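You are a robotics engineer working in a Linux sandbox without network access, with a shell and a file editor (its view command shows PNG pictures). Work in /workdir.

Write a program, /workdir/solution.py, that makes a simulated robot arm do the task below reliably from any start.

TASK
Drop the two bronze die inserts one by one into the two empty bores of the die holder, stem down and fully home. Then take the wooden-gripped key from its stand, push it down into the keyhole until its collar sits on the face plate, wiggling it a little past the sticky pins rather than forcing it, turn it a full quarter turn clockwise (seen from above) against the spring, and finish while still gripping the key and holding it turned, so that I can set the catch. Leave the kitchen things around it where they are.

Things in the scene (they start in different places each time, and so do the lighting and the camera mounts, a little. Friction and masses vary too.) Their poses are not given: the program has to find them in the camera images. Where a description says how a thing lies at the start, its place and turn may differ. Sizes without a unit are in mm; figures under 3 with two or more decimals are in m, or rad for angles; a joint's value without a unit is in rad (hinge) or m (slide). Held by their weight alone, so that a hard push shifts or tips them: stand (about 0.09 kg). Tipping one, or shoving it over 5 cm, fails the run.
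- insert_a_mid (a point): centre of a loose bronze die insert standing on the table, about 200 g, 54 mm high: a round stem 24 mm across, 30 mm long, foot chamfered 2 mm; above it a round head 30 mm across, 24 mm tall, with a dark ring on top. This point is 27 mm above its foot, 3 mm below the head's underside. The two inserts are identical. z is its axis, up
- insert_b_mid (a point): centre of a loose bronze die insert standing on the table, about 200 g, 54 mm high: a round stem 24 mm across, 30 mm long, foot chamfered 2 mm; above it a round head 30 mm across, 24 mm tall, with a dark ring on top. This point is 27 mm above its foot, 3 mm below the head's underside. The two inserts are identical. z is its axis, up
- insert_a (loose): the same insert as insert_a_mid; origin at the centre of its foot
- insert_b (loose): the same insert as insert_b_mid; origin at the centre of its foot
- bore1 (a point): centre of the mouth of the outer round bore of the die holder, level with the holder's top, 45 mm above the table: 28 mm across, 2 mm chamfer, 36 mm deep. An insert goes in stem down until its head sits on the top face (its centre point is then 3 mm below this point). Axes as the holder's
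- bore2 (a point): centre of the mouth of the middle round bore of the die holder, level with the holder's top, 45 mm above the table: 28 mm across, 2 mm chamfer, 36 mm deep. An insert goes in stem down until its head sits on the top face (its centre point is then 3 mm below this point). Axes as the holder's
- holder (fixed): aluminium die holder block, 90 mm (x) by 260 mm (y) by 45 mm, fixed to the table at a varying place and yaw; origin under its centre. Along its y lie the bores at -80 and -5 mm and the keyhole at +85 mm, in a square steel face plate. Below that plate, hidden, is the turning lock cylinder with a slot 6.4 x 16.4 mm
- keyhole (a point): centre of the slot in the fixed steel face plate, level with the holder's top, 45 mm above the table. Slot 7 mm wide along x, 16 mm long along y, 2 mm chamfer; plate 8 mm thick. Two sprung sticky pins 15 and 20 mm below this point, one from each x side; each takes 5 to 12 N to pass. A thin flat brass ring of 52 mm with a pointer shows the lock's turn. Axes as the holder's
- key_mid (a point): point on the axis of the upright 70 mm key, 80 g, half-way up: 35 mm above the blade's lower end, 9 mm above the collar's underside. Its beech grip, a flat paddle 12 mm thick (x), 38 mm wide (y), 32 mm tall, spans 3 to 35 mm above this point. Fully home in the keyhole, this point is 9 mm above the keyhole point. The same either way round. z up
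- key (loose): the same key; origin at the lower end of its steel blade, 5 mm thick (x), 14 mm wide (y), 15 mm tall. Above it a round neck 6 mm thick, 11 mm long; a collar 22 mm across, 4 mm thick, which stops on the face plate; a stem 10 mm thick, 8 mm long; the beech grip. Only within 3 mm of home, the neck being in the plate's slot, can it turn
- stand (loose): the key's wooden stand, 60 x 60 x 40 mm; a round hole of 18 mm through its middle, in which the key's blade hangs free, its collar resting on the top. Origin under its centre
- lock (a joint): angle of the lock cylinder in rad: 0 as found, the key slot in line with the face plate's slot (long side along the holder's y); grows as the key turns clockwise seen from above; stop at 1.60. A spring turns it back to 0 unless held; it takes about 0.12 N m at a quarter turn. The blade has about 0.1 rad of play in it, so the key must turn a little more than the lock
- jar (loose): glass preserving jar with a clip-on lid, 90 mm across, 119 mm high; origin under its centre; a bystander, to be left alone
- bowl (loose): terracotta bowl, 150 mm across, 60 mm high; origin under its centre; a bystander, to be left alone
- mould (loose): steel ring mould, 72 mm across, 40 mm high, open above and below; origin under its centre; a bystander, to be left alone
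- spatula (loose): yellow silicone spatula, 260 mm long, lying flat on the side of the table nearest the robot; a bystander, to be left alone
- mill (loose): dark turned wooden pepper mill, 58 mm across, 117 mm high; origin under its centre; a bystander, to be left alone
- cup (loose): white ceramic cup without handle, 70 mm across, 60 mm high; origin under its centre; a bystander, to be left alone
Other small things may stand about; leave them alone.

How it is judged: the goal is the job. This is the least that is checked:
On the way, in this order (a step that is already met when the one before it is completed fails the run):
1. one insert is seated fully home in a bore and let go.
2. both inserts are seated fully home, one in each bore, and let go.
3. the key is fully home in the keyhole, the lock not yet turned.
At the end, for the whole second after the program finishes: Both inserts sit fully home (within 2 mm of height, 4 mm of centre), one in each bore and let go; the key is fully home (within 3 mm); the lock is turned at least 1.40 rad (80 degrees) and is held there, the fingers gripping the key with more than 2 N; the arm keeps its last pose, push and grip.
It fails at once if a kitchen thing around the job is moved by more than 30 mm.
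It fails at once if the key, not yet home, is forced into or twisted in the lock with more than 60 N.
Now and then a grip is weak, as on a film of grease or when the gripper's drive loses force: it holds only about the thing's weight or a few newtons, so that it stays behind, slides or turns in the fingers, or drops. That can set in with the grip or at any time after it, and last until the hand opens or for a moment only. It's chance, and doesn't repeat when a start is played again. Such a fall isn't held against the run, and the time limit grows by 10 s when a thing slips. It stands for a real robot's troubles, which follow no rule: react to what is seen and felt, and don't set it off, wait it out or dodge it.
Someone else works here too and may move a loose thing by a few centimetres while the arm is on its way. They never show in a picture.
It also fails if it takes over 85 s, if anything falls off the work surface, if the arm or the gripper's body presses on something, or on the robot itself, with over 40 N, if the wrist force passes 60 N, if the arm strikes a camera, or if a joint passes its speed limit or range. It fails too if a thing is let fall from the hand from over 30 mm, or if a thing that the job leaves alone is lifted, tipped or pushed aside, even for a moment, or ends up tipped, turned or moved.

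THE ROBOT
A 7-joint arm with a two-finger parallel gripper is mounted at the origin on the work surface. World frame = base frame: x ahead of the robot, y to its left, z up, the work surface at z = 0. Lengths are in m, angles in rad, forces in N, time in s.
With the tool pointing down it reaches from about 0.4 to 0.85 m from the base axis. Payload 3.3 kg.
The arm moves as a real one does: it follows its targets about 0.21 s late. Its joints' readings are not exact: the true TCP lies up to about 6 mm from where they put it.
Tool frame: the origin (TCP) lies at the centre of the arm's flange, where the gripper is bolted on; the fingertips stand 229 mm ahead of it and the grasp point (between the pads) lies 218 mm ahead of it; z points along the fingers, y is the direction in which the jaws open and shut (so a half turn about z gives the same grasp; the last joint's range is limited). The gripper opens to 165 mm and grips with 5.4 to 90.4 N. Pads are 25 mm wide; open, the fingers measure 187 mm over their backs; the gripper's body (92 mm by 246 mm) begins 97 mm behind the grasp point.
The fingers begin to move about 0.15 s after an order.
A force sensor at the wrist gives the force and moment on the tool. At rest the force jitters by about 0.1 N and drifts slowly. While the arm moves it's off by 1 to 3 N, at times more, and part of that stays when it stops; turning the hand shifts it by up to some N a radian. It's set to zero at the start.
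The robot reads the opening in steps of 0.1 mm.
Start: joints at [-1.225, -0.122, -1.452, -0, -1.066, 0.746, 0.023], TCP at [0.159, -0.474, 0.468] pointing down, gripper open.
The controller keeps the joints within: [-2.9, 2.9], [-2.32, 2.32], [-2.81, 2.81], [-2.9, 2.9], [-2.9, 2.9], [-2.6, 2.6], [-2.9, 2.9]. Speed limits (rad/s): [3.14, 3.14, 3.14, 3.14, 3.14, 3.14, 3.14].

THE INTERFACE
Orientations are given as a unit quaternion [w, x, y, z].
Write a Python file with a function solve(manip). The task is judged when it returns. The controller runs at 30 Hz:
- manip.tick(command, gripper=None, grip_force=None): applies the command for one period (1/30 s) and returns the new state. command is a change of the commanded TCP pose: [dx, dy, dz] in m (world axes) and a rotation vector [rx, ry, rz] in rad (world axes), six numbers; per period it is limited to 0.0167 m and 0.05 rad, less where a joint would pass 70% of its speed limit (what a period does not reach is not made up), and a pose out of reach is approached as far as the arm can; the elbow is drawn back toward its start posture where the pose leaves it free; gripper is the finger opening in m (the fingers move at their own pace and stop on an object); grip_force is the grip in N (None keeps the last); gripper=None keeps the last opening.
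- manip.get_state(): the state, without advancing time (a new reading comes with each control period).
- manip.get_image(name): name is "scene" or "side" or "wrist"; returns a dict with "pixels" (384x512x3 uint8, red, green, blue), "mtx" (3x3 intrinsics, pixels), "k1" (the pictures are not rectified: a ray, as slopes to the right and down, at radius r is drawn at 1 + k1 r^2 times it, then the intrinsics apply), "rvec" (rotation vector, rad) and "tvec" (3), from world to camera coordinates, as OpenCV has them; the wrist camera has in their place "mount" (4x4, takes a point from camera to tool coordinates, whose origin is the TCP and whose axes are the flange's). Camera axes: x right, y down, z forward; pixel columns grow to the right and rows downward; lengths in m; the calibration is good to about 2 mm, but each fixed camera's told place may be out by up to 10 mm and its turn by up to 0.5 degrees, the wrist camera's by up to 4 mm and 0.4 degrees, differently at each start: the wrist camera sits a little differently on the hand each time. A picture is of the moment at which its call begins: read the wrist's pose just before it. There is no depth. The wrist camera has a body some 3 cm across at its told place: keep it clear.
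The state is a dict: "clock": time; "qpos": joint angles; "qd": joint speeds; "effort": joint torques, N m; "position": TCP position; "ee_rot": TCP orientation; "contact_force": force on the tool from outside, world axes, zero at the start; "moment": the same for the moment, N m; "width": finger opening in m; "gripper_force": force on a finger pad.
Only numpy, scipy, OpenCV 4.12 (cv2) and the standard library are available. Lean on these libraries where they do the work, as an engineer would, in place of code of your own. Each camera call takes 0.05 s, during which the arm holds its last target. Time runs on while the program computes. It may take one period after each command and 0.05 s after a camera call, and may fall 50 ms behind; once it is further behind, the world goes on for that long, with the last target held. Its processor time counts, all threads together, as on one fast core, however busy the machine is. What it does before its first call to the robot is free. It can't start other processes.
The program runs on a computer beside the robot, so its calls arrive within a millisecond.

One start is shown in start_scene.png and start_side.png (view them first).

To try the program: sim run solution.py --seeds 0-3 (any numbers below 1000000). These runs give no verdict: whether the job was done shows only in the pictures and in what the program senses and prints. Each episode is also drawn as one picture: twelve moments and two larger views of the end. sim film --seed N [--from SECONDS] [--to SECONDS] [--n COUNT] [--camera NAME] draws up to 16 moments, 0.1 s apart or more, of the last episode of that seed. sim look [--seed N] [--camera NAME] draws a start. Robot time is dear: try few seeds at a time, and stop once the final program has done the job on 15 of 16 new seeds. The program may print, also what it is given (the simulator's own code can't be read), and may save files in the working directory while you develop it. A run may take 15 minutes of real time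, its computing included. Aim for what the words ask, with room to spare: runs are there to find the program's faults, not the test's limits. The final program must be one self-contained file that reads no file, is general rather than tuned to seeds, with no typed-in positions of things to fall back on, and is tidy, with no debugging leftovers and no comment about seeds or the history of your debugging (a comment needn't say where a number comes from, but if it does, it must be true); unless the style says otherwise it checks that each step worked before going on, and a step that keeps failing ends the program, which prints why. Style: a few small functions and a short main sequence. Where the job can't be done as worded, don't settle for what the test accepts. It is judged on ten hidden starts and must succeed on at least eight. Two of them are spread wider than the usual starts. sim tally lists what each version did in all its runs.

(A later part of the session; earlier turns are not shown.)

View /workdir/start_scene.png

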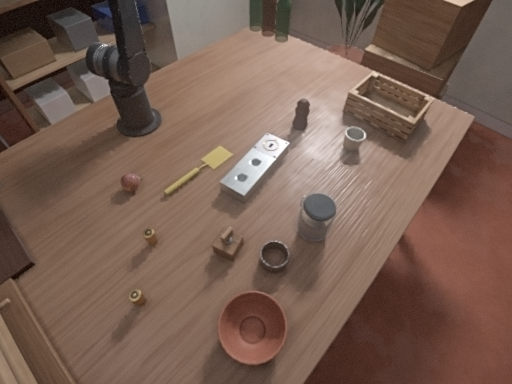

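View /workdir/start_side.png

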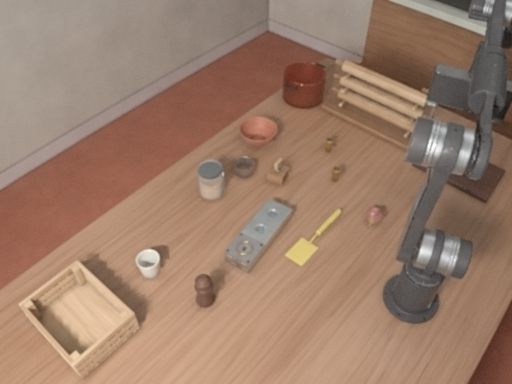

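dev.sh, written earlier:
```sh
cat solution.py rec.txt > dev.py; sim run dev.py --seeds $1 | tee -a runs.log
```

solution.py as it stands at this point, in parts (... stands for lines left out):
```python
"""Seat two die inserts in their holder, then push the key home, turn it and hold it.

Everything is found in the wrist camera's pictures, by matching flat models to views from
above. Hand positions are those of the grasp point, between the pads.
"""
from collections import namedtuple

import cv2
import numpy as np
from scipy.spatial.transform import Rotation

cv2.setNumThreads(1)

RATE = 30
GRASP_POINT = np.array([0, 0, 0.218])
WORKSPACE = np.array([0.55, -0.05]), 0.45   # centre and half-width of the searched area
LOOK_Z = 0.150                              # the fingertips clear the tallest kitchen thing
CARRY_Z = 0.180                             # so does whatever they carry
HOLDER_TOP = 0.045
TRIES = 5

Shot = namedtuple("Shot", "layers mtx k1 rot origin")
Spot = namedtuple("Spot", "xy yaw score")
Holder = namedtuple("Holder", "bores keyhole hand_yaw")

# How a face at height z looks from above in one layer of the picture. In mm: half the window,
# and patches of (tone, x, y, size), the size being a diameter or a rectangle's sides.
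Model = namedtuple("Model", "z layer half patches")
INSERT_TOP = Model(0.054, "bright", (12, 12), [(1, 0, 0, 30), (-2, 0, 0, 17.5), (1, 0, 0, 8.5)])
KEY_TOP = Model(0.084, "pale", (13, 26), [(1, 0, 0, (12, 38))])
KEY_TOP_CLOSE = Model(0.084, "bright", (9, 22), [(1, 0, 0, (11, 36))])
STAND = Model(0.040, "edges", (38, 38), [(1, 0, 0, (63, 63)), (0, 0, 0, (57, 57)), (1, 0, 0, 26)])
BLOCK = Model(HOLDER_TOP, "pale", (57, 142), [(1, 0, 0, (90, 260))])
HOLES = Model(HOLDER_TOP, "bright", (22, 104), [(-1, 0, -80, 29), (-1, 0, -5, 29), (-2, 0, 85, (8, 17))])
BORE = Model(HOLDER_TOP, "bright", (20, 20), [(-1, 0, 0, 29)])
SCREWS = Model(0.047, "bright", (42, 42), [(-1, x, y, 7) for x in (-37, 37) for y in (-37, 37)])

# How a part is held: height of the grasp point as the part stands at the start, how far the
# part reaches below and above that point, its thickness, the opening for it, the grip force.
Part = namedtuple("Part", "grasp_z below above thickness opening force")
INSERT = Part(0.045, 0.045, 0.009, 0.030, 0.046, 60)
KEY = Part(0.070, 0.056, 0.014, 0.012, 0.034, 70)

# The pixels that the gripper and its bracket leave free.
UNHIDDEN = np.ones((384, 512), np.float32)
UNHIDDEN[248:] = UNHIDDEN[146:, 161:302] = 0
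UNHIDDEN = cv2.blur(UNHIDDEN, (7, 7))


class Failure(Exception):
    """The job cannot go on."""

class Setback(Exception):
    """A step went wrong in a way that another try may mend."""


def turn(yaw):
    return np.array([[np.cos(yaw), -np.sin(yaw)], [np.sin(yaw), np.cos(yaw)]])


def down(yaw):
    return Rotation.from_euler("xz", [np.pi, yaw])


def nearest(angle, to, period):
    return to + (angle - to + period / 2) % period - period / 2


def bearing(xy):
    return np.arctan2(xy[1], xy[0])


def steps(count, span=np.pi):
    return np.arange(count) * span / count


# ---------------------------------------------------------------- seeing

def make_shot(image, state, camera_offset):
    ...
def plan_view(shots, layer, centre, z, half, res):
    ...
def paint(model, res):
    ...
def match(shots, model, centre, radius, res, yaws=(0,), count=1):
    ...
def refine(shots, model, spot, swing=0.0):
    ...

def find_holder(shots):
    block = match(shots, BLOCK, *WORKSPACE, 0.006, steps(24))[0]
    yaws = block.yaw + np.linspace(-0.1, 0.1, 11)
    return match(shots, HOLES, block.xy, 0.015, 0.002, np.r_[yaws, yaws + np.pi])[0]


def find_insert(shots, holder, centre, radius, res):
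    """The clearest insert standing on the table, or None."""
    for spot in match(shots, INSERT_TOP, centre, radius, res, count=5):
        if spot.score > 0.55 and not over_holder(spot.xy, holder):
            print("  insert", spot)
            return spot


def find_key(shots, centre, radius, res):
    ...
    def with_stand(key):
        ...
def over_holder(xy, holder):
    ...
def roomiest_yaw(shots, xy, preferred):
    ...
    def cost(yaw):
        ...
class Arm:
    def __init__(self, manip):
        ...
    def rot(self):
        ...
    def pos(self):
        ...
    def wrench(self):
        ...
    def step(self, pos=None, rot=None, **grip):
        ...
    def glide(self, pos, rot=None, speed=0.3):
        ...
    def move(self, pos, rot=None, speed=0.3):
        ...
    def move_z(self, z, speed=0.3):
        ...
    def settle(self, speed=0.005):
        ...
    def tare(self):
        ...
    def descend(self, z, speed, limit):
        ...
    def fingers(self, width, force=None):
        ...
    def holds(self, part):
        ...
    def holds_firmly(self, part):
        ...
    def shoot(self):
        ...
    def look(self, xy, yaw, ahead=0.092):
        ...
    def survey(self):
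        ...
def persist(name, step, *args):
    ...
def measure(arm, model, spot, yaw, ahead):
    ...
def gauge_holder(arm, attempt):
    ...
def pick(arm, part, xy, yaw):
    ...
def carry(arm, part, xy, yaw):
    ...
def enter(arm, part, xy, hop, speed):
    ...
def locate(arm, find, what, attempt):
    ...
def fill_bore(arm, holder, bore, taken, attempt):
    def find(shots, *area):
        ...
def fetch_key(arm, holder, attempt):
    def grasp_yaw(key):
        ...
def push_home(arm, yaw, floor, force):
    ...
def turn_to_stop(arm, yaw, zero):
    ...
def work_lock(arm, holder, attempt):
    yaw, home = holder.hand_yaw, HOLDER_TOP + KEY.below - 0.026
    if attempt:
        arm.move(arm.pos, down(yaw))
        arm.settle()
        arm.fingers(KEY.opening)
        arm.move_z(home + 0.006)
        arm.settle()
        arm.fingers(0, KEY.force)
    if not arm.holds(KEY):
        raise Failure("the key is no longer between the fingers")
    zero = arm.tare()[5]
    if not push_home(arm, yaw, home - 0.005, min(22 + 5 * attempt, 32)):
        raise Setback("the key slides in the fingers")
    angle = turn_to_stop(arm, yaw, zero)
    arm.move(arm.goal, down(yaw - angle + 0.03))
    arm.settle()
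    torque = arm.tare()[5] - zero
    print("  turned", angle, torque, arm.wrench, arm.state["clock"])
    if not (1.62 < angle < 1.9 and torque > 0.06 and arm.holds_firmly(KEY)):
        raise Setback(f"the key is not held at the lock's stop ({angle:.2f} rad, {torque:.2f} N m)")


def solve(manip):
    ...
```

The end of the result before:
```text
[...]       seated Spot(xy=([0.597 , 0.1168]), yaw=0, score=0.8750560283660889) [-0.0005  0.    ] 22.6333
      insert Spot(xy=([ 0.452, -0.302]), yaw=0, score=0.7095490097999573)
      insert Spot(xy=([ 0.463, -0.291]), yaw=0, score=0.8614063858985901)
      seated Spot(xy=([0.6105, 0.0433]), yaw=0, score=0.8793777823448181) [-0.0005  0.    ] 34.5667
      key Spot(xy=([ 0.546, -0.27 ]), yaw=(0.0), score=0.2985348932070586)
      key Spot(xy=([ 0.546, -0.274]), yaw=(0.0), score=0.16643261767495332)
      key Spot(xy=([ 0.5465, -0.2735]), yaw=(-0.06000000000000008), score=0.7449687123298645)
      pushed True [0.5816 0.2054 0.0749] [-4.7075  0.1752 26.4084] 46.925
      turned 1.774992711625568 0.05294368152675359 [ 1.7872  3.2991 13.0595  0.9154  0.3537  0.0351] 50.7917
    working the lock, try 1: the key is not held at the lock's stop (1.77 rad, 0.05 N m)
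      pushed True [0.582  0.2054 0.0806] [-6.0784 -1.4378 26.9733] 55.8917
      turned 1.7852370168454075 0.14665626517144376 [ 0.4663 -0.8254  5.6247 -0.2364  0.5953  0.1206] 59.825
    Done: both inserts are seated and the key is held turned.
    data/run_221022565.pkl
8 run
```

```bash
cd /workdir; python3 - <<'E'
s=open('solution.py').read()
s=s.replace("down(yaw - angle + 0.03))","down(yaw - angle + 0.005))").replace("torque > 0.06","torque > 0.1")
open('solution.py','w').write(s)
r=open('rec.txt').read()
r=r.replace("""            s = manip.tick(c, **k); log""","""            s0 = manip.get_state()
            if D["n"] < 0 and abs(s0["width"] - WIDTH) < .003 and s0["gripper_force"] > 20 and s0["position"][2] > .385: D["n"] = 0
            if D["n"] >= 0:
                D["n"] += 1
                if D["n"] == D["at"]: k = dict(gripper=WIDTH + .003); print("  (forced drop)", s0["clock"], s0["position"])
                if D["n"] == D["at"] + 6: k = dict(gripper=0)
            s = manip.tick(c, **k); log""").replace("    class M:","    D = dict(n=-1, at=int(np.random.default_rng(int(time.time()*1e6)).integers(5, 42)))\n    class M:")
open('drop.txt','w').write(r)
E
cat > drop.sh <<'E'
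(cat solution.py; echo "WIDTH = $2"; echo "$3"; cat drop.txt) > devdrop.py; sim run devdrop.py --seeds $1 | tee -a runs.log | sed 's/np.float64//g; s/array//g'
E
X='
_f=fill_bore
def fill_bore(arm,*a):
    try: _f(arm,*a)
    except Setback as e:
        print(e); arm.survey(); raise Failure("dev")
'
sh drop.sh 4-7 0.029 "$X" | grep -v "measure\|insert Spot"
```

```text
seed 4: ran (49.62 s, 0.35 s of it while the program computed)
  peaks (forces smoothed over 0.04 s; joint_speed as a share of its limit): {'wrist_N': 26.98, 'joint_speed': 0.49}
  printed:
      error [-0.001  0.   ] span 0.16399269151088228
      (forced drop) 17.6333 [0.5509 0.104  0.3283]
      seated Spot(xy=([0.5522, 0.1042]), yaw=0, score=0.8159295320510864) [0.0015 0.    ] 21.2333
      seated Spot(xy=([0.5327, 0.0313]), yaw=0, score=0.8117423057556152) [ 0.     -0.0005] 33.1
      key Spot(xy=([ 0.614, -0.112]), yaw=(0.0), score=0.24405325949141776)
      key Spot(xy=([ 0.614, -0.113]), yaw=(0.0), score=0.15378584847758958)
      key Spot(xy=([ 0.614 , -0.1125]), yaw=(0.029999999999999832), score=0.6644213199615479)
      pushed True [0.5724 0.1916 0.0749] [-4.0591  0.8079 24.9226] 44.4833
      turned 1.7831263645808504 0.1443343771644597 [ 0.6491  0.8842 14.2985  0.5409  0.1916  0.1101] 48.3167
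    Done: both inserts are seated and the key is held turned.
    data/run_221331357.pkl
seed 5: ran (24.47 s, 0.14 s of it while the program computed)
  peaks (forces smoothed over 0.04 s; joint_speed as a share of its limit): {'wrist_N': 3.72, 'joint_speed': 0.49}
  printed:
      error [-0.0037  0.0019] span 0.1644919284993387
      (forced drop) 18.0417 [ 0.4585 -0.1285  0.3997]
    it slipped out of the fingers
    Stopped: dev
    data/run_221186195.pkl
seed 6: ran (23.75 s, 0.22 s of it while the program computed)
  peaks (forces smoothed over 0.04 s; joint_speed as a share of its limit): {'wrist_N': 3.46, 'joint_speed': 0.5}
  printed:
      error [-0.0004  0.0013] span 0.16475198918045106
      (forced drop) 17.0833 [ 0.5963 -0.1474  0.3996]
    it slipped out of the fingers
    Stopped: dev
    data/run_221183616.pkl
seed 7: ran (24.44 s, 0.21 s of it while the program computed)
  peaks (forces smoothed over 0.04 s; joint_speed as a share of its limit): {'wrist_N': 4.2, 'joint_speed': 0.49}
  printed:
      error [-0.     -0.0007] span 0.16427269185204693
      (forced drop) 17.5417 [ 0.3564 -0.2435  0.3979]
    it slipped out of the fingers
    Stopped: dev
    data/run_221195694.pkl
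seed 4 drawn, picture: /workdir/pics/film_31_4.png
seed 5 drawn, picture: /workdir/pics/film_31_5.png
seed 6 drawn, picture: /workdir/pics/film_31_6.png
seed 7 drawn, picture: /workdir/pics/film_31_7.png
4 run
```

```bash
cd /workdir; X='
_f=fetch_key
def fill_bore(*a): pass
def fetch_key(arm,*a):
    try: _f(arm,*a)
    except Setback as e:
        print(e); arm.survey(); raise Failure("dev")
'
sed -i 's/integers(5, 42)/integers(5, 36)/' drop.txt
sh drop.sh 4-7 0.012 "$X" | grep -v "measure\|Spot\|drawn\|error"
cat > mos.py <<'E'
import pickle,glob,sys
from solution import *
I=[]
for f in sys.argv[1:]:
  shots,log=pickle.load(open(glob.glob('data/*%s*'%f)[0],'rb'))
  S=[make_shot(im,s,np.zeros(3)) for n,s,im in shots[-10:]]
  c=np.array([.55,-.05])
  g=lambda l,k:np.clip(128+k*plan_view(S,l,c,.013,.42,.0015),0,255).astype(np.uint8)[:,110:460]
  I.append(np.vstack([g('bright',150),np.dstack([g('red',500),g('yellow',500),g('bright',50)]).mean(-1).astype(np.uint8)*0+g('yellow',400)]))
cv2.imwrite('m.png',np.hstack(I))
E
python3 mos.py 221186195 221183616 221195694 $(tail -40 runs.log | grep -o 'run_[0-9]*' | tail -4)
```

View /workdir/m.png

```text
seed 4: ran (23.57 s, 0.57 s of it while the program computed)
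  peaks (forces smoothed over 0.04 s; joint_speed as a share of its limit): {'wrist_N': 3.5, 'joint_speed': 0.49}
  printed:
      (forced drop) 17.075 [ 0.6109 -0.0861  0.3993]
    it slipped out of the fingers
    Stopped: dev
    data/run_221473445.pkl
seed 5: ran (24.77 s, 0.5 s of it while the program computed)
  peaks (forces smoothed over 0.04 s; joint_speed as a share of its limit): {'wrist_N': 3.01, 'joint_speed': 0.49}
  printed:
      (forced drop) 17.8667 [0.5308 0.2515 0.3998]
    it slipped out of the fingers
    Stopped: dev
    data/run_221478575.pkl
seed 6: ran (24.31 s, 0.31 s of it while the program computed)
  peaks (forces smoothed over 0.04 s; joint_speed as a share of its limit): {'wrist_N': 3.01, 'joint_speed': 0.5}
  printed:
      (forced drop) 17.5083 [0.5978 0.1194 0.4006]
    it slipped out of the fingers
    Stopped: dev
    data/run_221474714.pkl
seed 7: ran (24.55 s, 0.45 s of it while the program computed)
  peaks (forces smoothed over 0.04 s; joint_speed as a share of its limit): {'wrist_N': 3.01, 'joint_speed': 0.49}
  printed:
      (forced drop) 17.8833 [0.6254 0.1213 0.4003]
    it slipped out of the fingers
    Stopped: dev
    data/run_221477598.pkl
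4 run
```

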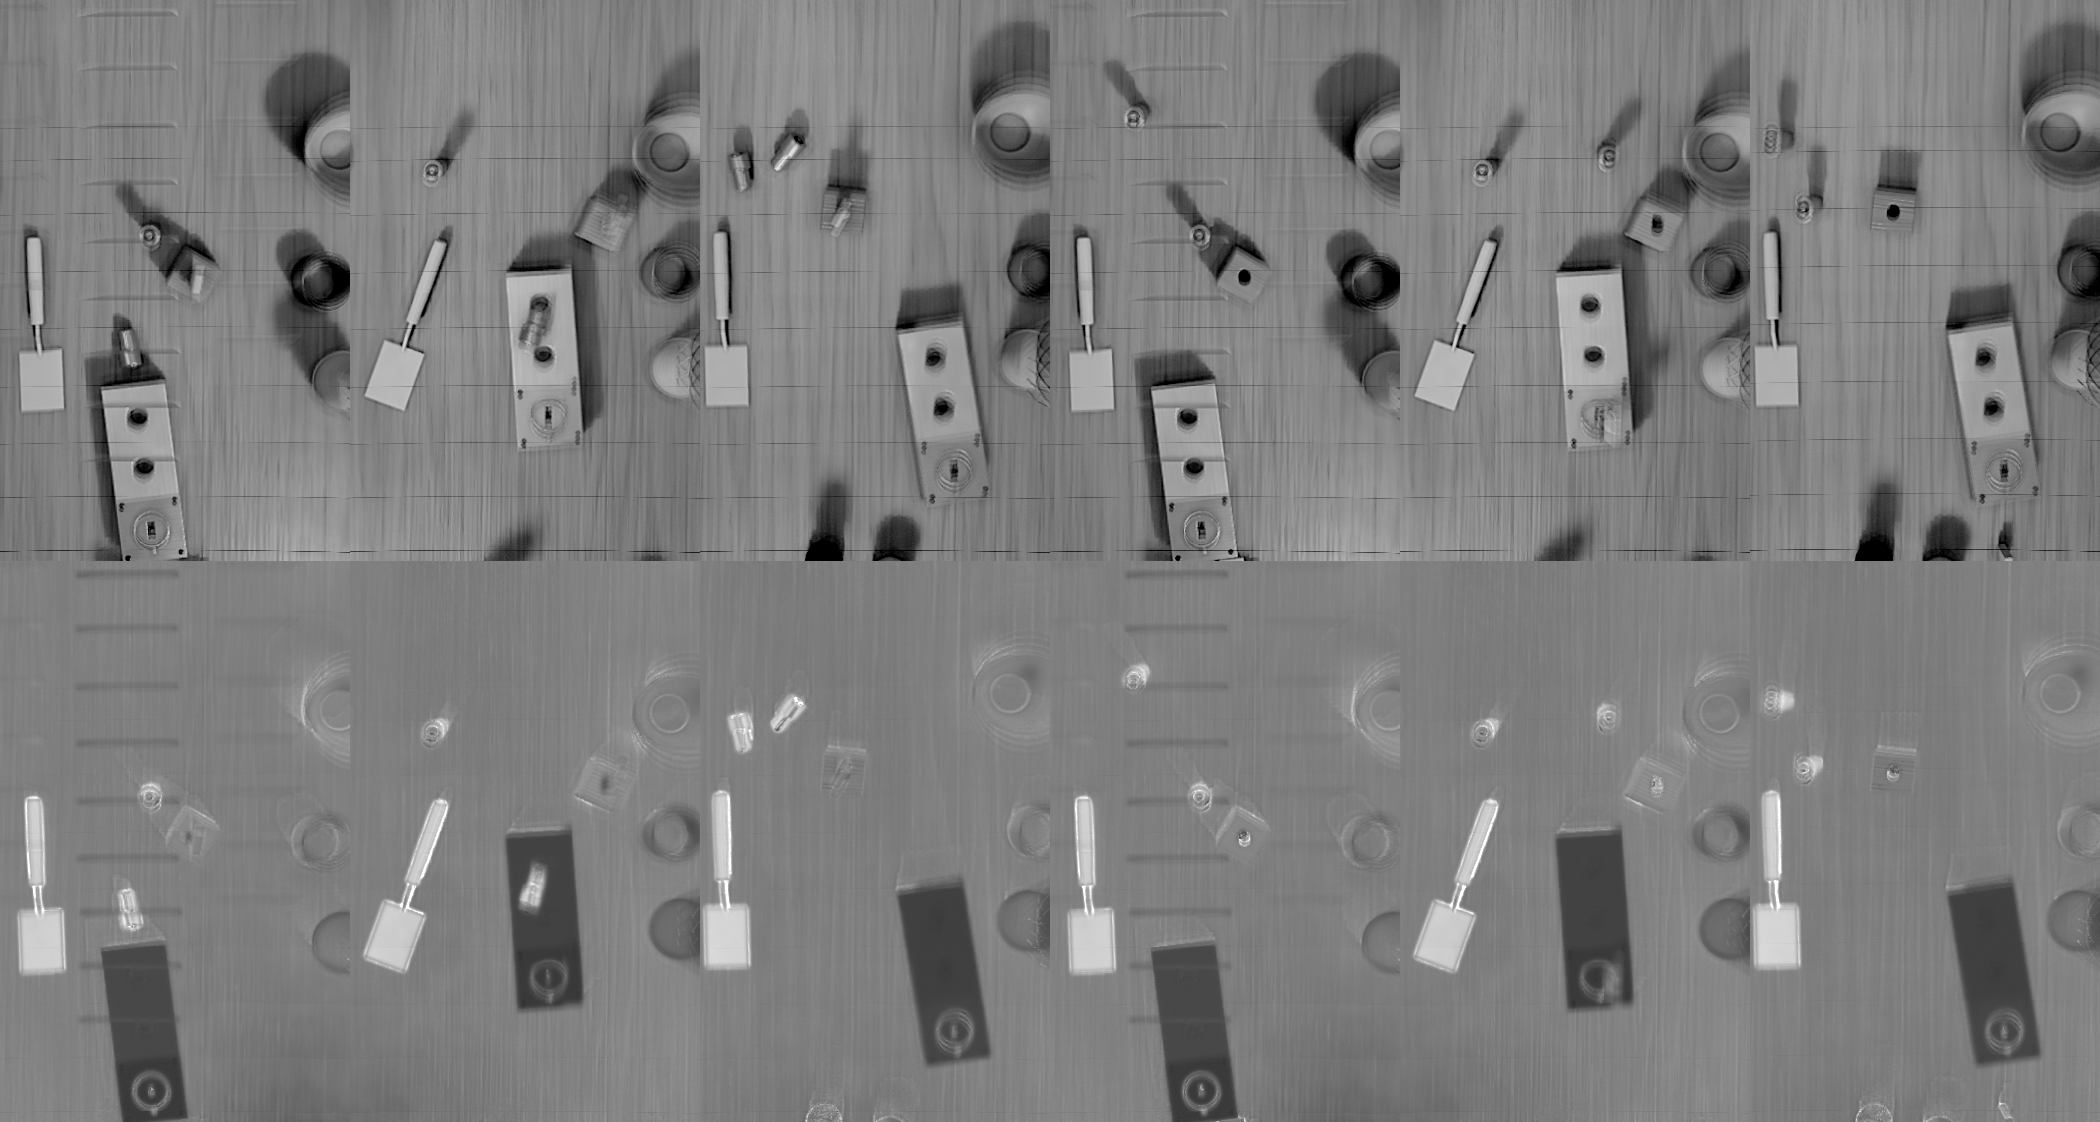

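```bash
cd /workdir; python3 - <<'E'
s=open('solution.py').read()
s=s.replace("UNHIDDEN[248:] = UNHIDDEN[146:, 161:302] = 0","UNHIDDEN[240:] = UNHIDDEN[139:, 158:302] = 0")
s=s.replace('''def steps(count''','''def easy_yaw(xy):
    """The middle of the half turn of hand yaws used at xy, all well inside the last joint's range."""
    return bearing(xy) + 1.25 * np.pi


def steps(count''')
s=s[:s.index("def find_insert(")]+'''def find_inserts(shots, centre, radius, res, holder):
    """The inserts standing on the table, the nearest to the centre first."""
    def on_table(spot):
        along, across = (spot.xy - holder.bores[0]) @ turn(holder.hand_yaw)
        return abs(along) > 0.135 or abs(across) > 0.045
    spots = [s for s in match(shots, INSERT_TOP, centre, radius, res, count=5) if s.score > 0.55 and on_table(s)]
    return sorted(spots[:2], key=lambda s: np.linalg.norm(s.xy - centre))


def find_keys(shots, centre, radius, res):
    """The paddles that have the stand's outline under them, the clearest first."""
    def with_stand(key):
        stand = match(shots, STAND, key.xy, 0.008, 0.0015, steps(15, np.pi / 2))[0]
        return key._replace(score=key.score * stand.score)
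    keys = match(shots, KEY_TOP, centre, radius, res, steps(16), 8 if len(shots) > 1 else 2)
    return sorted((key for key in map(with_stand, keys) if key.score > 0.08), key=lambda s: -s.score)


def roomiest_yaw(shots, xy, preferred):
    """The hand's yaw that puts the fingers beside xy over the most table-coloured ground."""
    red, yellow = (plan_view(shots, layer, xy, 0.03, 0.15, 0.003) for layer in ("red", "yellow"))
    clutter = cv2.GaussianBlur(np.hypot(red, yellow), (0, 0), 2.5)

    def cost(yaw):
        fingers = (np.rint(len(clutter) // 2 + side * turn(yaw)[:, 1]).astype(int) for side in (-14, 14))
        return sum(clutter[row, col] for col, row in fingers) + 0.03 * abs(yaw - preferred)
    return min(easy_yaw(xy) + np.linspace(-np.pi / 2, np.pi / 2, 13), key=cost)


# ---------------------------------------------------------------- moving and feeling

class Arm:
    """The hand, always pointing down. Its yaw is not wrapped, so turns go the way that is meant."""

    def __init__(self, manip):
        self.manip = manip
        self.state = manip.get_state()
        self.goal, self.goal_rot = self.pos, self.rot
        self.yaw = bearing(self.rot.apply([1, 0, 0])) % (2 * np.pi)
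        self.camera_offset = np.zeros(3)
        self.overview = []

    @property
    def rot(self):
        return Rotation.from_quat(self.state["ee_rot"], scalar_first=True)

    @property
    def pos(self):
        return self.state["position"] + self.rot.apply(GRASP_POINT)

    @property
    def wrench(self):
        return np.r_[self.state["contact_force"], self.state["moment"]]

    def step(self, pos=None, yaw=None, **grip):
        pos = self.goal if pos is None else np.asarray(pos, float)
        self.yaw = self.yaw if yaw is None else yaw
        rot = Rotation.from_euler("xz", [np.pi, self.yaw])
        shift = pos - rot.apply(GRASP_POINT) - self.goal + self.goal_rot.apply(GRASP_POINT)
        self.state = self.manip.tick(np.r_[shift, (rot * self.goal_rot.inv()).as_rotvec()], **grip)
        self.goal, self.goal_rot = pos, rot

    def glide(self, pos, yaw=None, speed=0.3):
        """Move smoothly to a pose, yielding after every period."""
        start, start_yaw = self.goal, self.yaw
        shift, spin = np.asarray(pos) - start, 0 if yaw is None else yaw - start_yaw
        length = np.linalg.norm(shift)
        seconds = max(length / speed, 1.7 * np.sqrt(length), abs(spin) / 0.95)
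        for u in np.linspace(0, 1, int(seconds * RATE) + 2)[1:]:
            u = u * u * (3 - 2 * u)
            self.step(start + u * shift, start_yaw + u * spin)
            yield

    def move(self, pos, yaw=None, speed=0.3):
        for _ in self.glide(pos, yaw, speed):
            pass

    def move_z(self, z):
        self.move([*self.goal[:2], z])

    def settle(self, speed=0.005):
        for _ in range(RATE):
            before = self.pos
            self.step()
            if np.linalg.norm(self.pos - before) * RATE < speed and abs(self.state["qd"]).max() < 10 * speed:
                return

    def resync(self):
        """Take the pose the arm comes to rest in as the commanded one."""
        self.settle(0.001)
        self.goal, self.goal_rot = self.pos, self.rot

    def mean_wrench(self):
        readings = []
        for _ in range(4):
            self.step()
            readings.append(self.wrench)
        return np.mean(readings, 0)

    def descend(self, z, speed, limit):
        """Go straight down to z; False if more than `limit` N is felt on the way."""
        zero = self.wrench[2]
        for _ in range(4 * RATE):
            self.step([*self.goal[:2], max(z, self.goal[2] - speed / RATE)])
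            if self.wrench[2] - zero > limit:
                self.step([*self.goal[:2], min(self.pos[2], self.goal[2] + 0.015)])
                return False
            if self.pos[2] < z + 0.001:
                return True
        return False

    def fingers(self, width, force=None):
        widths = []
        while len(widths) < 9 or (np.ptp(widths[-3:]) > 0.0002 and len(widths) < 2 * RATE):
            self.step(gripper=width, grip_force=force)
            widths.append(self.state["width"])

    def holds(self, part):
        return abs(self.state["width"] - part.thickness) < 0.004

    def holds_firmly(self, part):
        return self.holds(part) and self.state["gripper_force"] > part.force / 2

    def shoot(self):
        state = self.manip.get_state()
        return make_shot(self.manip.get_image("wrist"), state, self.camera_offset)

    def look(self, xy, yaw, ahead=0.097):
        """A shot from nearly straight above xy, with the hand `ahead` of it, out of the way."""
        self.move_z(max(self.goal[2], LOOK_Z))
        self.move([*(xy + turn(yaw) @ (ahead, -0.012)), LOOK_Z], yaw)
        self.settle(0.008)
        if np.linalg.norm(self.pos - self.goal) > 0.003:
            self.resync()
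        return [self.shoot()]

    def survey(self):
        """Sweep the camera across the workspace and keep the shots as the overview."""
        yaw = nearest(np.pi / 2, self.yaw, np.pi)
        ends = sorted(0.13 * np.sin(yaw) + np.array([-0.43, 0.29]), key=lambda y: abs(y - self.goal[1]))
        self.step(gripper=0.03)
        self.move_z(max(self.goal[2], LOOK_Z))
        self.move([0.53, ends[0], SURVEY_Z], yaw)
        self.resync()
        self.overview, last = [self.shoot()], self.pos
        for _ in self.glide([0.53, ends[1], SURVEY_Z]):
            if np.linalg.norm(self.pos - last) > 0.08:
                self.overview.append(self.shoot())
                last = self.pos
        self.settle(0.05)
        self.overview.append(self.shoot())


# ---------------------------------------------------------------- steps of the job

def persist(name, step):
    for attempt in range(TRIES):
        try:
            return step(attempt)
        except Setback as setback:
            print(f"{name}, try {attempt + 1}: {setback}")
    raise Failure(f"{name} failed {TRIES} times")


def measure(arm, model, spot, yaw, **view):
    shots = arm.look(spot.xy, yaw, **view)
    found = refine(shots, model, match(shots, model, spot.xy, 0.025, 0.001, [spot.yaw])[0], 0.03)
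    if found.score < 0.2:
        raise Setback("the holder is not where the survey put it")
    return found.xy


def gauge_holder(arm):
    """Find bores and keyhole. Seeing the face plate from opposite sides calibrates the camera."""
    arm.survey()
    block = find_holder(arm.overview)
    if block.score < 0.45:
        raise Setback("no holder in sight")
    along = turn(block.yaw)[:, 1]
    plate = block._replace(xy=block.xy + 0.085 * along)
    yaw = nearest(bearing(along), easy_yaw(plate.xy), np.pi)
    other_yaw = max(yaw - np.pi, bearing(plate.xy) + np.pi - 2.5)
    first, second = (measure(arm, SCREWS, plate, y, ahead=0.118) for y in (other_yaw, yaw))
    error = np.linalg.solve(turn(other_yaw) - turn(yaw), first - second)
    arm.camera_offset += (-error[0], error[1], 0)
    keyhole = second - turn(yaw) @ error
    span = keyhole - measure(arm, BORE, plate._replace(xy=keyhole - 0.165 * along), yaw)
    if abs(np.linalg.norm(span) - 0.165) > 0.004:
        raise Setback("bore and keyhole are not the right distance apart")
    return Holder([keyhole - span * 90 / 165, keyhole - span], keyhole, nearest(bearing(span), yaw, np.pi))


def close_in(arm, name, find, spots, yaw_for):
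    """Get the camera straight over a part, following it if it was moved and searching if it is gone."""
    for _ in range(4):
        if not spots:
            arm.survey()
            spots = find(arm.overview, *WORKSPACE, 0.002)
        if not spots:
            break
        aim = spots[0]
        shots = arm.look(aim.xy, yaw_for(aim))
        spots = find(shots, aim.xy, 0.06, 0.001)
        if spots and np.linalg.norm(spots[0].xy - aim.xy) < 0.012:
            return shots, spots[0]
    raise Failure(f"no upright {name} to be found; if it has fallen over, please stand it up")


def pick(arm, part, xy, yaw):
    """Grip a standing part and lift it; if the grip is weak from the start, put it back."""
    arm.move([*xy, LOOK_Z - 0.01], yaw)
    arm.move_z(part.grasp_z + part.above + 0.020)
    if not arm.descend(part.grasp_z, 0.05, 10):
        raise Setback("the fingers met something on the way down")
    arm.fingers(0, part.force)
    for _ in arm.glide([*xy, CARRY_Z], speed=0.11):
        if not arm.holds(part):
            arm.fingers(part.opening)
            raise Setback("the part stayed behind")
        if not arm.holds_firmly(part) and arm.pos[2] < part.grasp_z + 0.015:
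            arm.move_z(part.grasp_z + 0.01)
            arm.settle(0.02)
            if arm.holds(part):
                arm.descend(part.grasp_z, 0.02, 8)
            arm.fingers(part.opening)
            raise Setback("the grip is weak")


def bring(arm, part, xy, yaw, hop):
    """Carry the held part to its hole and 8 mm into it, trying spots `hop` aside if it meets the rim.

    A part that slips out right over the hole may well fall in, so that is left to the caller.
    """
    for _ in arm.glide([*xy, CARRY_Z], yaw):
        if not arm.holds(part):
            raise Setback("the part slipped out of the fingers")
    mouth = HOLDER_TOP + part.below
    arm.move_z(mouth + 0.022)
    arm.settle(0.02)
    for offset in [(0, 0)] + [turn(k * np.pi / 3) @ (hop, 0) for k in (0, 3, 1, 4, 2, 5)]:
        arm.move([*(xy + offset), arm.goal[2]])
        if not arm.holds(part) or arm.descend(mouth - 0.008, 0.022, 12):
            return
        arm.move_z(arm.pos[2] + 0.005)
        arm.settle(0.01)
    raise Failure("the part in the hand does not go into its hole")


def fill_bore(arm, holder, bore, inserts, attempt):
    def yaw_for(spot):
        yaw = roomiest_yaw(arm.overview, spot.xy, holder.hand_yaw)
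        return nearest(yaw + np.pi / 2, easy_yaw(spot.xy), np.pi) if attempt in (2, 3) else yaw
    arm.step(gripper=INSERT.opening)
    shots, insert = close_in(arm, "insert", partial(find_inserts, holder=holder), inserts, yaw_for)
    pick(arm, INSERT, refine(shots, INSERT_TOP, insert).xy, arm.yaw)
    bring(arm, INSERT, bore, holder.hand_yaw, 0.005)
    if arm.holds(INSERT):
        arm.descend(HOLDER_TOP + INSERT.below - 0.031, 0.035, 8)
    arm.fingers(INSERT.opening)
    top = match(arm.look(bore, holder.hand_yaw), SEATED_TOP, bore, 0.015, 0.0005)[0]
    if top.score < 0.55 or np.linalg.norm(top.xy - bore) > 0.004:
        raise Setback("the insert is not seen in its bore")


def fetch_key(arm, holder, keys):
    def yaw_for(key):
        return nearest(key.yaw + np.pi / 2, easy_yaw(key.xy), np.pi)
    arm.step(gripper=KEY.opening)
    shots, key = close_in(arm, "key", find_keys, keys, yaw_for)
    key = refine(shots, KEY_TOP_CLOSE, key, 0.15)
    if key.score < 0.45:
        keys.pop(0) if keys else None
        raise Setback("what was taken for the key is something else")
    pick(arm, KEY, key.xy, nearest(key.yaw + np.pi / 2, arm.yaw, np.pi))
    bring(arm, KEY, holder.keyhole, holder.hand_yaw, 0.0025)


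def regrip_key(arm, yaw):
    """Let the lock back, let go of the key where it stands in the keyhole and take it afresh."""
    arm.move(arm.pos, yaw)
    arm.settle()
    arm.fingers(KEY.opening)
    arm.move_z(max(arm.goal[2], KEY_HOME_Z + 0.009))
    arm.settle(0.02)
    arm.descend(KEY_HOME_Z + 0.009, 0.04, 10)
    arm.fingers(0, KEY.force)
    if not arm.holds(KEY):
        raise Failure("the key has fallen and is not in the keyhole")


def push_home(arm, yaw, force):
    """Wiggle the key down, yielding sideways, until its collar stops it."""
    zero, heights = arm.mean_wrench()[:3], []
    for tick in range(6 * RATE):
        felt = arm.wrench[:3] - zero
        velocity = 0.001 * (felt - np.clip(felt, -2, 2))
        velocity[2] = np.clip(0.0012 * (felt[2] - force), -0.01, 0.01)
        arm.step(arm.goal + velocity / RATE, yaw + 0.03 * np.sin(2 * np.pi * 1.5 * tick / RATE))
        heights = heights + [arm.pos[2]] if felt[2] > 0.75 * force else []
        stopped = len(heights) > 10 and heights[-10] - heights[-1] < 0.0003
        if stopped or arm.pos[2] < KEY_HOME_Z - 0.006:
            break
    arm.move(arm.pos - (0, 0, 0.0005), yaw)
    if not stopped:
        raise Setback("the key slides in the fingers")


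def turn_to_stop(arm, yaw, zero):
    """Turn clockwise until the torque jumps, slowly where that is likely; returns the angle."""
    while yaw - arm.yaw < 2.0 and arm.wrench[5] - zero < 0.32 and arm.holds_firmly(KEY):
        arm.step(yaw=arm.yaw - np.interp(yaw - arm.yaw, [0.25, 0.6, 1.3, 1.7], [0.35, 1.1, 1.1, 0.25]) / RATE)
    arm.move(arm.goal, nearest(bearing(arm.rot.apply([1, 0, 0])), arm.yaw, 2 * np.pi))
    arm.settle()
    return yaw - arm.yaw


def work_lock(arm, yaw, attempt):
    if attempt or not arm.holds(KEY):
        regrip_key(arm, yaw)
    zero = arm.mean_wrench()[5]
    push_home(arm, yaw, min(22 + 5 * attempt, 32))
    angle = turn_to_stop(arm, yaw, zero)
    torque = arm.mean_wrench()[5] - zero
    if not (1.62 < angle < 1.9 and torque > 0.1 and arm.holds_firmly(KEY)):
        raise Setback(f"the key is not held at the lock's stop ({angle:.2f} rad, {torque:.2f} N m)")
    print(f"Done: inserts seated, key home and held at the stop ({angle:.2f} rad, {torque:.2f} N m).")


def solve(manip):
    arm = Arm(manip)
    try:
        holder = persist("finding the holder", lambda attempt: gauge_holder(arm))
        inserts = find_inserts(arm.overview, *WORKSPACE, 0.002, holder)
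        keys = find_keys(arm.overview, *WORKSPACE, 0.002)
        for i, bore in enumerate(holder.bores):
            persist("seating an insert", partial(fill_bore, arm, holder, bore, inserts[i:]))
        persist("bringing the key", lambda attempt: fetch_key(arm, holder, keys))
        persist("working the lock", partial(work_lock, arm, holder.hand_yaw))
    except Failure as failure:
        print("Stopped:", failure)
'''
s=s.replace("from collections import namedtuple\n","from collections import namedtuple\nfrom functools import partial\n")
s=s.replace('''def down(yaw):
    return Rotation.from_euler("xz", [np.pi, yaw])


''','')
s=s.replace("LOOK_Z = 0.150 ","SURVEY_Z = 0.280\nLOOK_Z = 0.150 ")
s=s.replace("KEY_TOP = Model","SEATED_TOP = INSERT_TOP._replace(z=HOLDER_TOP + 0.024)\nKEY_TOP = Model")
s=s.replace("0.034, 70)\n","0.034, 70)\nKEY_HOME_Z = HOLDER_TOP + KEY.below - 0.026\n")
s=s.replace("        keys.pop(0) if keys else None\n","        del keys[:1]\n")
open('solution.py','w').write(s)
r=open('rec.txt').read()
r=r.replace("_solve = solve",'''_refine = refine
def refine(shots, model, spot, swing=0.0):
    r = _refine(shots, model, spot, swing); print("  ref z=%.3f" % model.z, r.xy, "%.2f -> %.2f" % (spot.score, r.score)); return r
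_descend = Arm.descend
def descend(self, z, *a):
    r = _descend(self, z, *a)
    if not r: print("  blocked", z, self.pos, self.state["clock"])
    return r
Arm.descend = descend
_push = push_home
def push_home(arm, *a):
    p = arm.pos; _push(arm, *a); print("  pushed", (arm.pos - p)[:2] * 1000, arm.pos[2], arm.state["clock"])
_solve = solve''')
open('rec.txt','w').write(r)
E
cp solution.py reach.py; cat >> reach.py <<'E'
def solve(manip):
    np.set_printoptions(precision=4, suppress=True, linewidth=200)
    arm=Arm(manip); arm.move([.45,-.25,.2],2.6); arm.resync()
    for p,y in (([.28,-.13,.15],2.7),([.33,-.15,.15],4.5),([.6,-.3,.15],3),([.78,-.36,.15],3),([.78,-.36,.18],3),([.6,-.3,.15],3)):
        arm.move(p,y); arm.settle(.002); print(p,arm.pos-arm.goal,arm.state["qpos"],arm.wrench[:3])
E
sim run reach.py --seeds 0;  sh dev.sh 20-31 | grep -v "drawn"
```

```text
seed 0: ran (14.4 s)
  peaks (forces smoothed over 0.04 s; joint_speed as a share of its limit): {'wrist_N': 2.5, 'joint_speed': 0.44}
  printed:
    [0.28, -0.13, 0.15] [0.0003 0.0002 0.0001] [-0.3966 -0.6279 -1.9904  0.0003 -1.2458  0.5336  0.0448] [-2.158  -0.3332 -0.2819]
    [0.33, -0.15, 0.15] [ 0.0001  0.0004 -0.0002] [-0.3939 -0.4787 -1.9066  0.0003 -1.1684  0.5452 -1.7518] [-2.2687 -4.1167 -0.0276]
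    [0.6, -0.3, 0.15] [-0.0004 -0.0006  0.0001] [-0.4473  0.3067 -1.2116 -0.0002 -0.859   0.764  -0.3051] [-2.7503 -0.6503 -0.0041]
    [0.78, -0.36, 0.15] [ 0.0008 -0.0001  0.0005] [-0.4186  0.853  -0.5246  0.0001 -0.6018  1.1608 -0.2774] [-2.6958 -0.5523 -0.4441]
    [0.78, -0.36, 0.18] [ 0.0005  0.0001 -0.0013] [-0.4187  0.8574 -0.4767  0.0003 -0.5696  1.2389 -0.2773] [-3.0459 -0.9917 -0.3168]
    [0.6, -0.3, 0.15] [-0.0008  0.0005 -0.0009] [-0.4465  0.2979 -1.2306  0.0003 -0.82    0.7949 -0.3047] [-2.4099 -0.7758 -0.2759]
seed 0 drawn, picture: /workdir/pics/film_36_0.png
1 run
seed 20: ran (55.19 s, 0.51 s of it while the program computed)
  peaks (forces smoothed over 0.04 s; joint_speed as a share of its limit): {'wrist_N': 26.81, 'joint_speed': 0.49}; upsets: ['insert_a was moved 26 mm at 12.9 s']
  printed:
      ref z=0.047 [0.6361 0.2524] 0.41 -> 0.42
      ref z=0.047 [0.6369 0.2535] 0.33 -> 0.34
      ref z=0.045 [0.6398 0.0885] 0.90 -> 0.90
      ref z=0.054 [ 0.453  -0.1688] 0.85 -> 0.85
      blocked 0.059 [0.6382 0.1633 0.0606] 22.1417
      ref z=0.054 [ 0.5465 -0.3652] 0.79 -> 0.82
      blocked 0.059 [0.6398 0.0886 0.06  ] 36.225
      ref z=0.084 [ 0.5573 -0.2581] 0.09 -> 0.69
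      pushed [ 0.1603 -0.1475] 0.07523778545641507 50.425
    Done: inserts seated, key home and held at the stop (1.81 rad, 0.33 N m).
    data/run_221946018.pkl
seed 21: ran (54.64 s, 0.44 s of it while the program computed)
  peaks (forces smoothed over 0.04 s; joint_speed as a share of its limit): {'wrist_N': 25.14, 'joint_speed': 0.48}
  printed:
      ref z=0.047 [0.6248 0.3469] 0.36 -> 0.37
      ref z=0.047 [0.6285 0.3512] 0.28 -> 0.28
      ref z=0.045 [0.5877 0.189 ] 0.91 -> 0.90
      ref z=0.054 [ 0.4118 -0.158 ] 0.87 -> 0.86
      blocked 0.059 [0.6053 0.2618 0.0607] 22.6417
      ref z=0.054 [ 0.4863 -0.2818] 0.86 -> 0.86
      blocked 0.059 [0.5877 0.189  0.0658] 35.3417
      ref z=0.084 [ 0.5795 -0.2278] 0.18 -> 0.65
      pushed [0.1412 0.0227] 0.07531631232477543 49.975
    Done: inserts seated, key home and held at the stop (1.78 rad, 0.30 N m).
    data/run_221953911.pkl
seed 22: ran (58.37 s, 0.4 s of it while the program computed)
  peaks (forces smoothed over 0.04 s; joint_speed as a share of its limit): {'wrist_N': 23.96, 'joint_speed': 0.5}
  printed:
      ref z=0.047 [0.474 0.249] 0.45 -> 0.48
      ref z=0.047 [0.476  0.2489] 0.36 -> 0.39
      ref z=0.045 [0.4911 0.0852] 0.90 -> 0.89
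      ref z=0.054 [ 0.461  -0.1048] 0.84 -> 0.84
      blocked 0.059 [0.4838 0.1598 0.0601] 21.5
      ref z=0.054 [ 0.5715 -0.2277] 0.83 -> 0.86
      ref z=0.084 [ 0.6907 -0.1338] 0.22 -> 0.76
      blocked 0.093 [0.4752 0.2491 0.0996] 46.5667
      blocked 0.093 [0.4766 0.2491 0.0999] 47.4667
      blocked 0.093 [0.473  0.2481 0.0998] 48.3333
      blocked 0.093 [0.4761 0.2527 0.1002] 49.2
      pushed [0.45   0.1826] 0.07435699452002223 53.6333
    Done: inserts seated, key home and held at the stop (1.79 rad, 0.26 N m).
    data/run_221969981.pkl
seed 23: ran (51.6 s, 0.53 s of it while the program computed)
  peaks (forces smoothed over 0.04 s; joint_speed as a share of its limit): {'wrist_N': 26.8, 'joint_speed': 0.49}; upsets: ['insert_a was moved 27 mm at 3.0 s']
  printed:
      ref z=0.047 [0.5446 0.2147] 0.45 -> 0.44
      ref z=0.047 [0.5479 0.2132] 0.32 -> 0.32
      ref z=0.045 [0.5093 0.0534] 0.91 -> 0.90
      ref z=0.054 [ 0.4425 -0.0658] 0.80 -> 0.82
      blocked 0.059 [0.526  0.1264 0.0604] 21.05
      ref z=0.054 [ 0.5673 -0.196 ] 0.82 -> 0.82
      ref z=0.084 [ 0.5577 -0.324 ] 0.11 -> 0.60
      pushed [ 0.0101 -0.0887] 0.07479383329128908 46.9333
    Done: inserts seated, key home and held at the stop (1.78 rad, 0.30 N m).
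    data/run_221947618.pkl
seed 24: ran (52.68 s, 0.47 s of it while the program computed)
  peaks (forces smoothed over 0.04 s; joint_speed as a share of its limit): {'wrist_N': 26.74, 'joint_speed': 0.52}; upsets: ['insert_a was moved 35 mm at 11.6 s']
  printed:
      ref z=0.047 [0.455 0.12 ] 0.46 -> 0.49
      ref z=0.047 [0.4487 0.1285] 0.40 -> 0.44
      ref z=0.045 [ 0.4541 -0.0405] 0.90 -> 0.89
      ref z=0.054 [ 0.5668 -0.1537] 0.88 -> 0.89
      ref z=0.054 [ 0.4318 -0.3758] 0.86 -> 0.86
      ref z=0.084 [ 0.655  -0.1903] 0.19 -> 0.73
      pushed [ 0.2295 -0.1298] 0.07425548312991126 47.9833
    Done: inserts seated, key home and held at the stop (1.79 rad, 0.30 N m).
    data/run_222203910.pkl
seed 25: ran (54.25 s, 0.38 s of it while the program computed)
  peaks (forces smoothed over 0.04 s; joint_speed as a share of its limit): {'wrist_N': 24.06, 'joint_speed': 0.49}
  printed:
      ref z=0.047 [0.5948 0.2836] 0.50 -> 0.50
      ref z=0.047 [0.5891 0.2835] 0.45 -> 0.45
      ref z=0.045 [0.5805 0.1195] 0.90 -> 0.90
      ref z=0.054 [ 0.5465 -0.1562] 0.86 -> 0.88
      blocked 0.059 [0.5857 0.1941 0.0602] 21.8833
      ref z=0.054 [ 0.5098 -0.3702] 0.88 -> 0.87
      ref z=0.084 [ 0.6152 -0.2812] 0.24 -> 0.76
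      pushed [ 0.3371 -0.1266] 0.0748233587557463 49.55
    Done: inserts seated, key home and held at the stop (1.79 rad, 0.28 N m).
    data/run_222204603.pkl
seed 26: ran (53.3 s, 0.5 s of it while the program computed)
  peaks (forces smoothed over 0.04 s; joint_speed as a share of its limit): {'wrist_N': 24.6, 'joint_speed': 0.49}
  printed:
      ref z=0.047 [0.5672 0.329 ] 0.39 -> 0.42
      ref z=0.047 [0.5673 0.3237] 0.30 -> 0.32
      ref z=0.045 [0.5895 0.1631] 0.91 -> 0.90
      ref z=0.054 [ 0.4725 -0.1398] 0.78 -> 0.80
      blocked 0.059 [0.5793 0.2374 0.0604] 22.3667
      ref z=0.054 [ 0.4258 -0.2275] 0.80 -> 0.82
      blocked 0.059 [0.5896 0.1632 0.0649] 34.6
      ref z=0.084 [ 0.5716 -0.1648] 0.21 -> 0.64
      pushed [ 0.2069 -0.1337] 0.07503887985177782 48.6333
    Done: inserts seated, key home and held at the stop (1.78 rad, 0.29 N m).
    data/run_222239653.pkl
seed 27: ran (53.33 s, 0.7 s of it while the program computed)
  peaks (forces smoothed over 0.04 s; joint_speed as a share of its limit): {'wrist_N': 25.98, 'joint_speed': 0.49}; upsets: ['insert_a was moved 32 mm at 3.1 s']
  printed:
      ref z=0.047 [0.6073 0.3138] 0.51 -> 0.51
      ref z=0.047 [0.6143 0.3162] 0.43 -> 0.44
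      ref z=0.045 [0.5943 0.1511] 0.90 -> 0.89
      ref z=0.054 [ 0.5418 -0.1465] 0.85 -> 0.87
      blocked 0.059 [0.6017 0.2257 0.0603] 22.5667
      ref z=0.054 [ 0.441  -0.0028] 0.89 -> 0.87
      blocked 0.059 [0.5942 0.1512 0.0606] 34.0333
      ref z=0.084 [ 0.5514 -0.2618] 0.25 -> 0.67
      pushed [ 0.065  -0.0937] 0.07509279868030047 48.6333
    Done: inserts seated, key home and held at the stop (1.79 rad, 0.33 N m).
    data/run_222242276.pkl
seed 28: ran (54.48 s, 0.38 s of it while the program computed)
  peaks (forces smoothed over 0.04 s; joint_speed as a share of its limit): {'wrist_N': 25.4, 'joint_speed': 0.48}
  printed:
      ref z=0.047 [0.6047 0.365 ] 0.49 -> 0.51
      ref z=0.047 [0.6049 0.3728] 0.42 -> 0.44
      ref z=0.045 [0.5599 0.2109] 0.90 -> 0.89
      ref z=0.054 [ 0.5783 -0.023 ] 0.87 -> 0.86
      blocked 0.059 [0.5802 0.2828 0.0602] 21.6667
      ref z=0.054 [ 0.5132 -0.2237] 0.85 -> 0.85
      blocked 0.059 [0.5598 0.2109 0.0601] 34.7333
      ref z=0.084 [ 0.652  -0.2682] 0.14 -> 0.67
      pushed [0.2019 0.0442] 0.07486207105221152 49.85
    Done: inserts seated, key home and held at the stop (1.77 rad, 0.32 N m).
    data/run_222478583.pkl
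seed 29: ran (50.4 s, 0.47 s of it while the program computed)
  peaks (forces smoothed over 0.04 s; joint_speed as a share of its limit): {'wrist_N': 25.54, 'joint_speed': 0.51}
  printed:
      ref z=0.047 [0.4678 0.1202] 0.38 -> 0.38
      ref z=0.047 [0.468  0.1179] 0.31 -> 0.31
      ref z=0.045 [ 0.4464 -0.044 ] 0.90 -> 0.89
      ref z=0.054 [ 0.5435 -0.0308] 0.78 -> 0.79
      blocked 0.059 [0.4562 0.0302 0.0638] 20.85
      ref z=0.054 [ 0.466  -0.2548] 0.85 -> 0.85
      ref z=0.084 [ 0.6248 -0.2285] 0.16 -> 0.66
      pushed [ 0.345 -0.184] 0.0743654194837923 45.7333
    Done: inserts seated, key home and held at the stop (1.78 rad, 0.32 N m).
    data/run_222522846.pkl
seed 30: ran (55.85 s, 0.35 s of it while the program computed)
  peaks (forces smoothed over 0.04 s; joint_speed as a share of its limit): {'wrist_N': 14.16, 'joint_speed': 0.49}
  printed:
      ref z=0.047 [0.6081 0.3194] 0.47 -> 0.48
      ref z=0.047 [0.6077 0.3181] 0.42 -> 0.42
      ref z=0.045 [0.6188 0.1547] 0.91 -> 0.91
      ref z=0.054 [ 0.4435 -0.1388] 0.77 -> 0.81
      blocked 0.059 [0.6138 0.2293 0.0606] 22.0833
      ref z=0.054 [ 0.5868 -0.324 ] 0.80 -> 0.80
      ref z=0.084 [ 0.5694 -0.2474] 0.31 -> 0.71
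      blocked 0.093 [0.6081 0.3189 0.0996] 48.7833
      blocked 0.093 [0.6099 0.3196 0.1001] 49.75
      blocked 0.093 [0.6061 0.3176 0.1002] 50.65
      blocked 0.093 [0.6093 0.3209 0.1002] 51.5833
      blocked 0.093 [0.6059 0.318  0.1003] 52.4833
      blocked 0.093 [0.6073 0.3201 0.1001] 53.4167
      blocked 0.093 [0.6105 0.3176 0.1002] 54.3833
    Stopped: the part in the hand does not go into its hole
    data/run_222528943.pkl
seed 31: ran (59.38 s, 0.53 s of it while the program computed)
  peaks (forces smoothed over 0.04 s; joint_speed as a share of its limit): {'wrist_N': 26.03, 'joint_speed': 0.5}; upsets: ['insert_a was moved 18 mm at 12.6 s']
  printed:
      ref z=0.047 [0.5577 0.2225] 0.46 -> 0.48
      ref z=0.047 [0.5675 0.2283] 0.35 -> 0.36
      ref z=0.045 [0.5614 0.0609] 0.91 -> 0.90
      ref z=0.054 [ 0.5708 -0.1552] 0.87 -> 0.87
      blocked 0.059 [0.562  0.1357 0.0679] 20.925
      ref z=0.054 [ 0.37  -0.203] 0.86 -> 0.86
    seating an insert, try 1: the grip is weak
      ref z=0.054 [ 0.3688 -0.2028] 0.86 -> 0.86
      blocked 0.059 [0.5613 0.0609 0.0605] 40.275
      ref z=0.084 [ 0.5543 -0.2926] 0.17 -> 0.67
      pushed [ 0.2213 -0.1254] 0.07488056517792877 54.6417
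    Done: inserts seated, key home and held at the stop (1.80 rad, 0.32 N m).
    data/run_222559081.pkl
12 run
```

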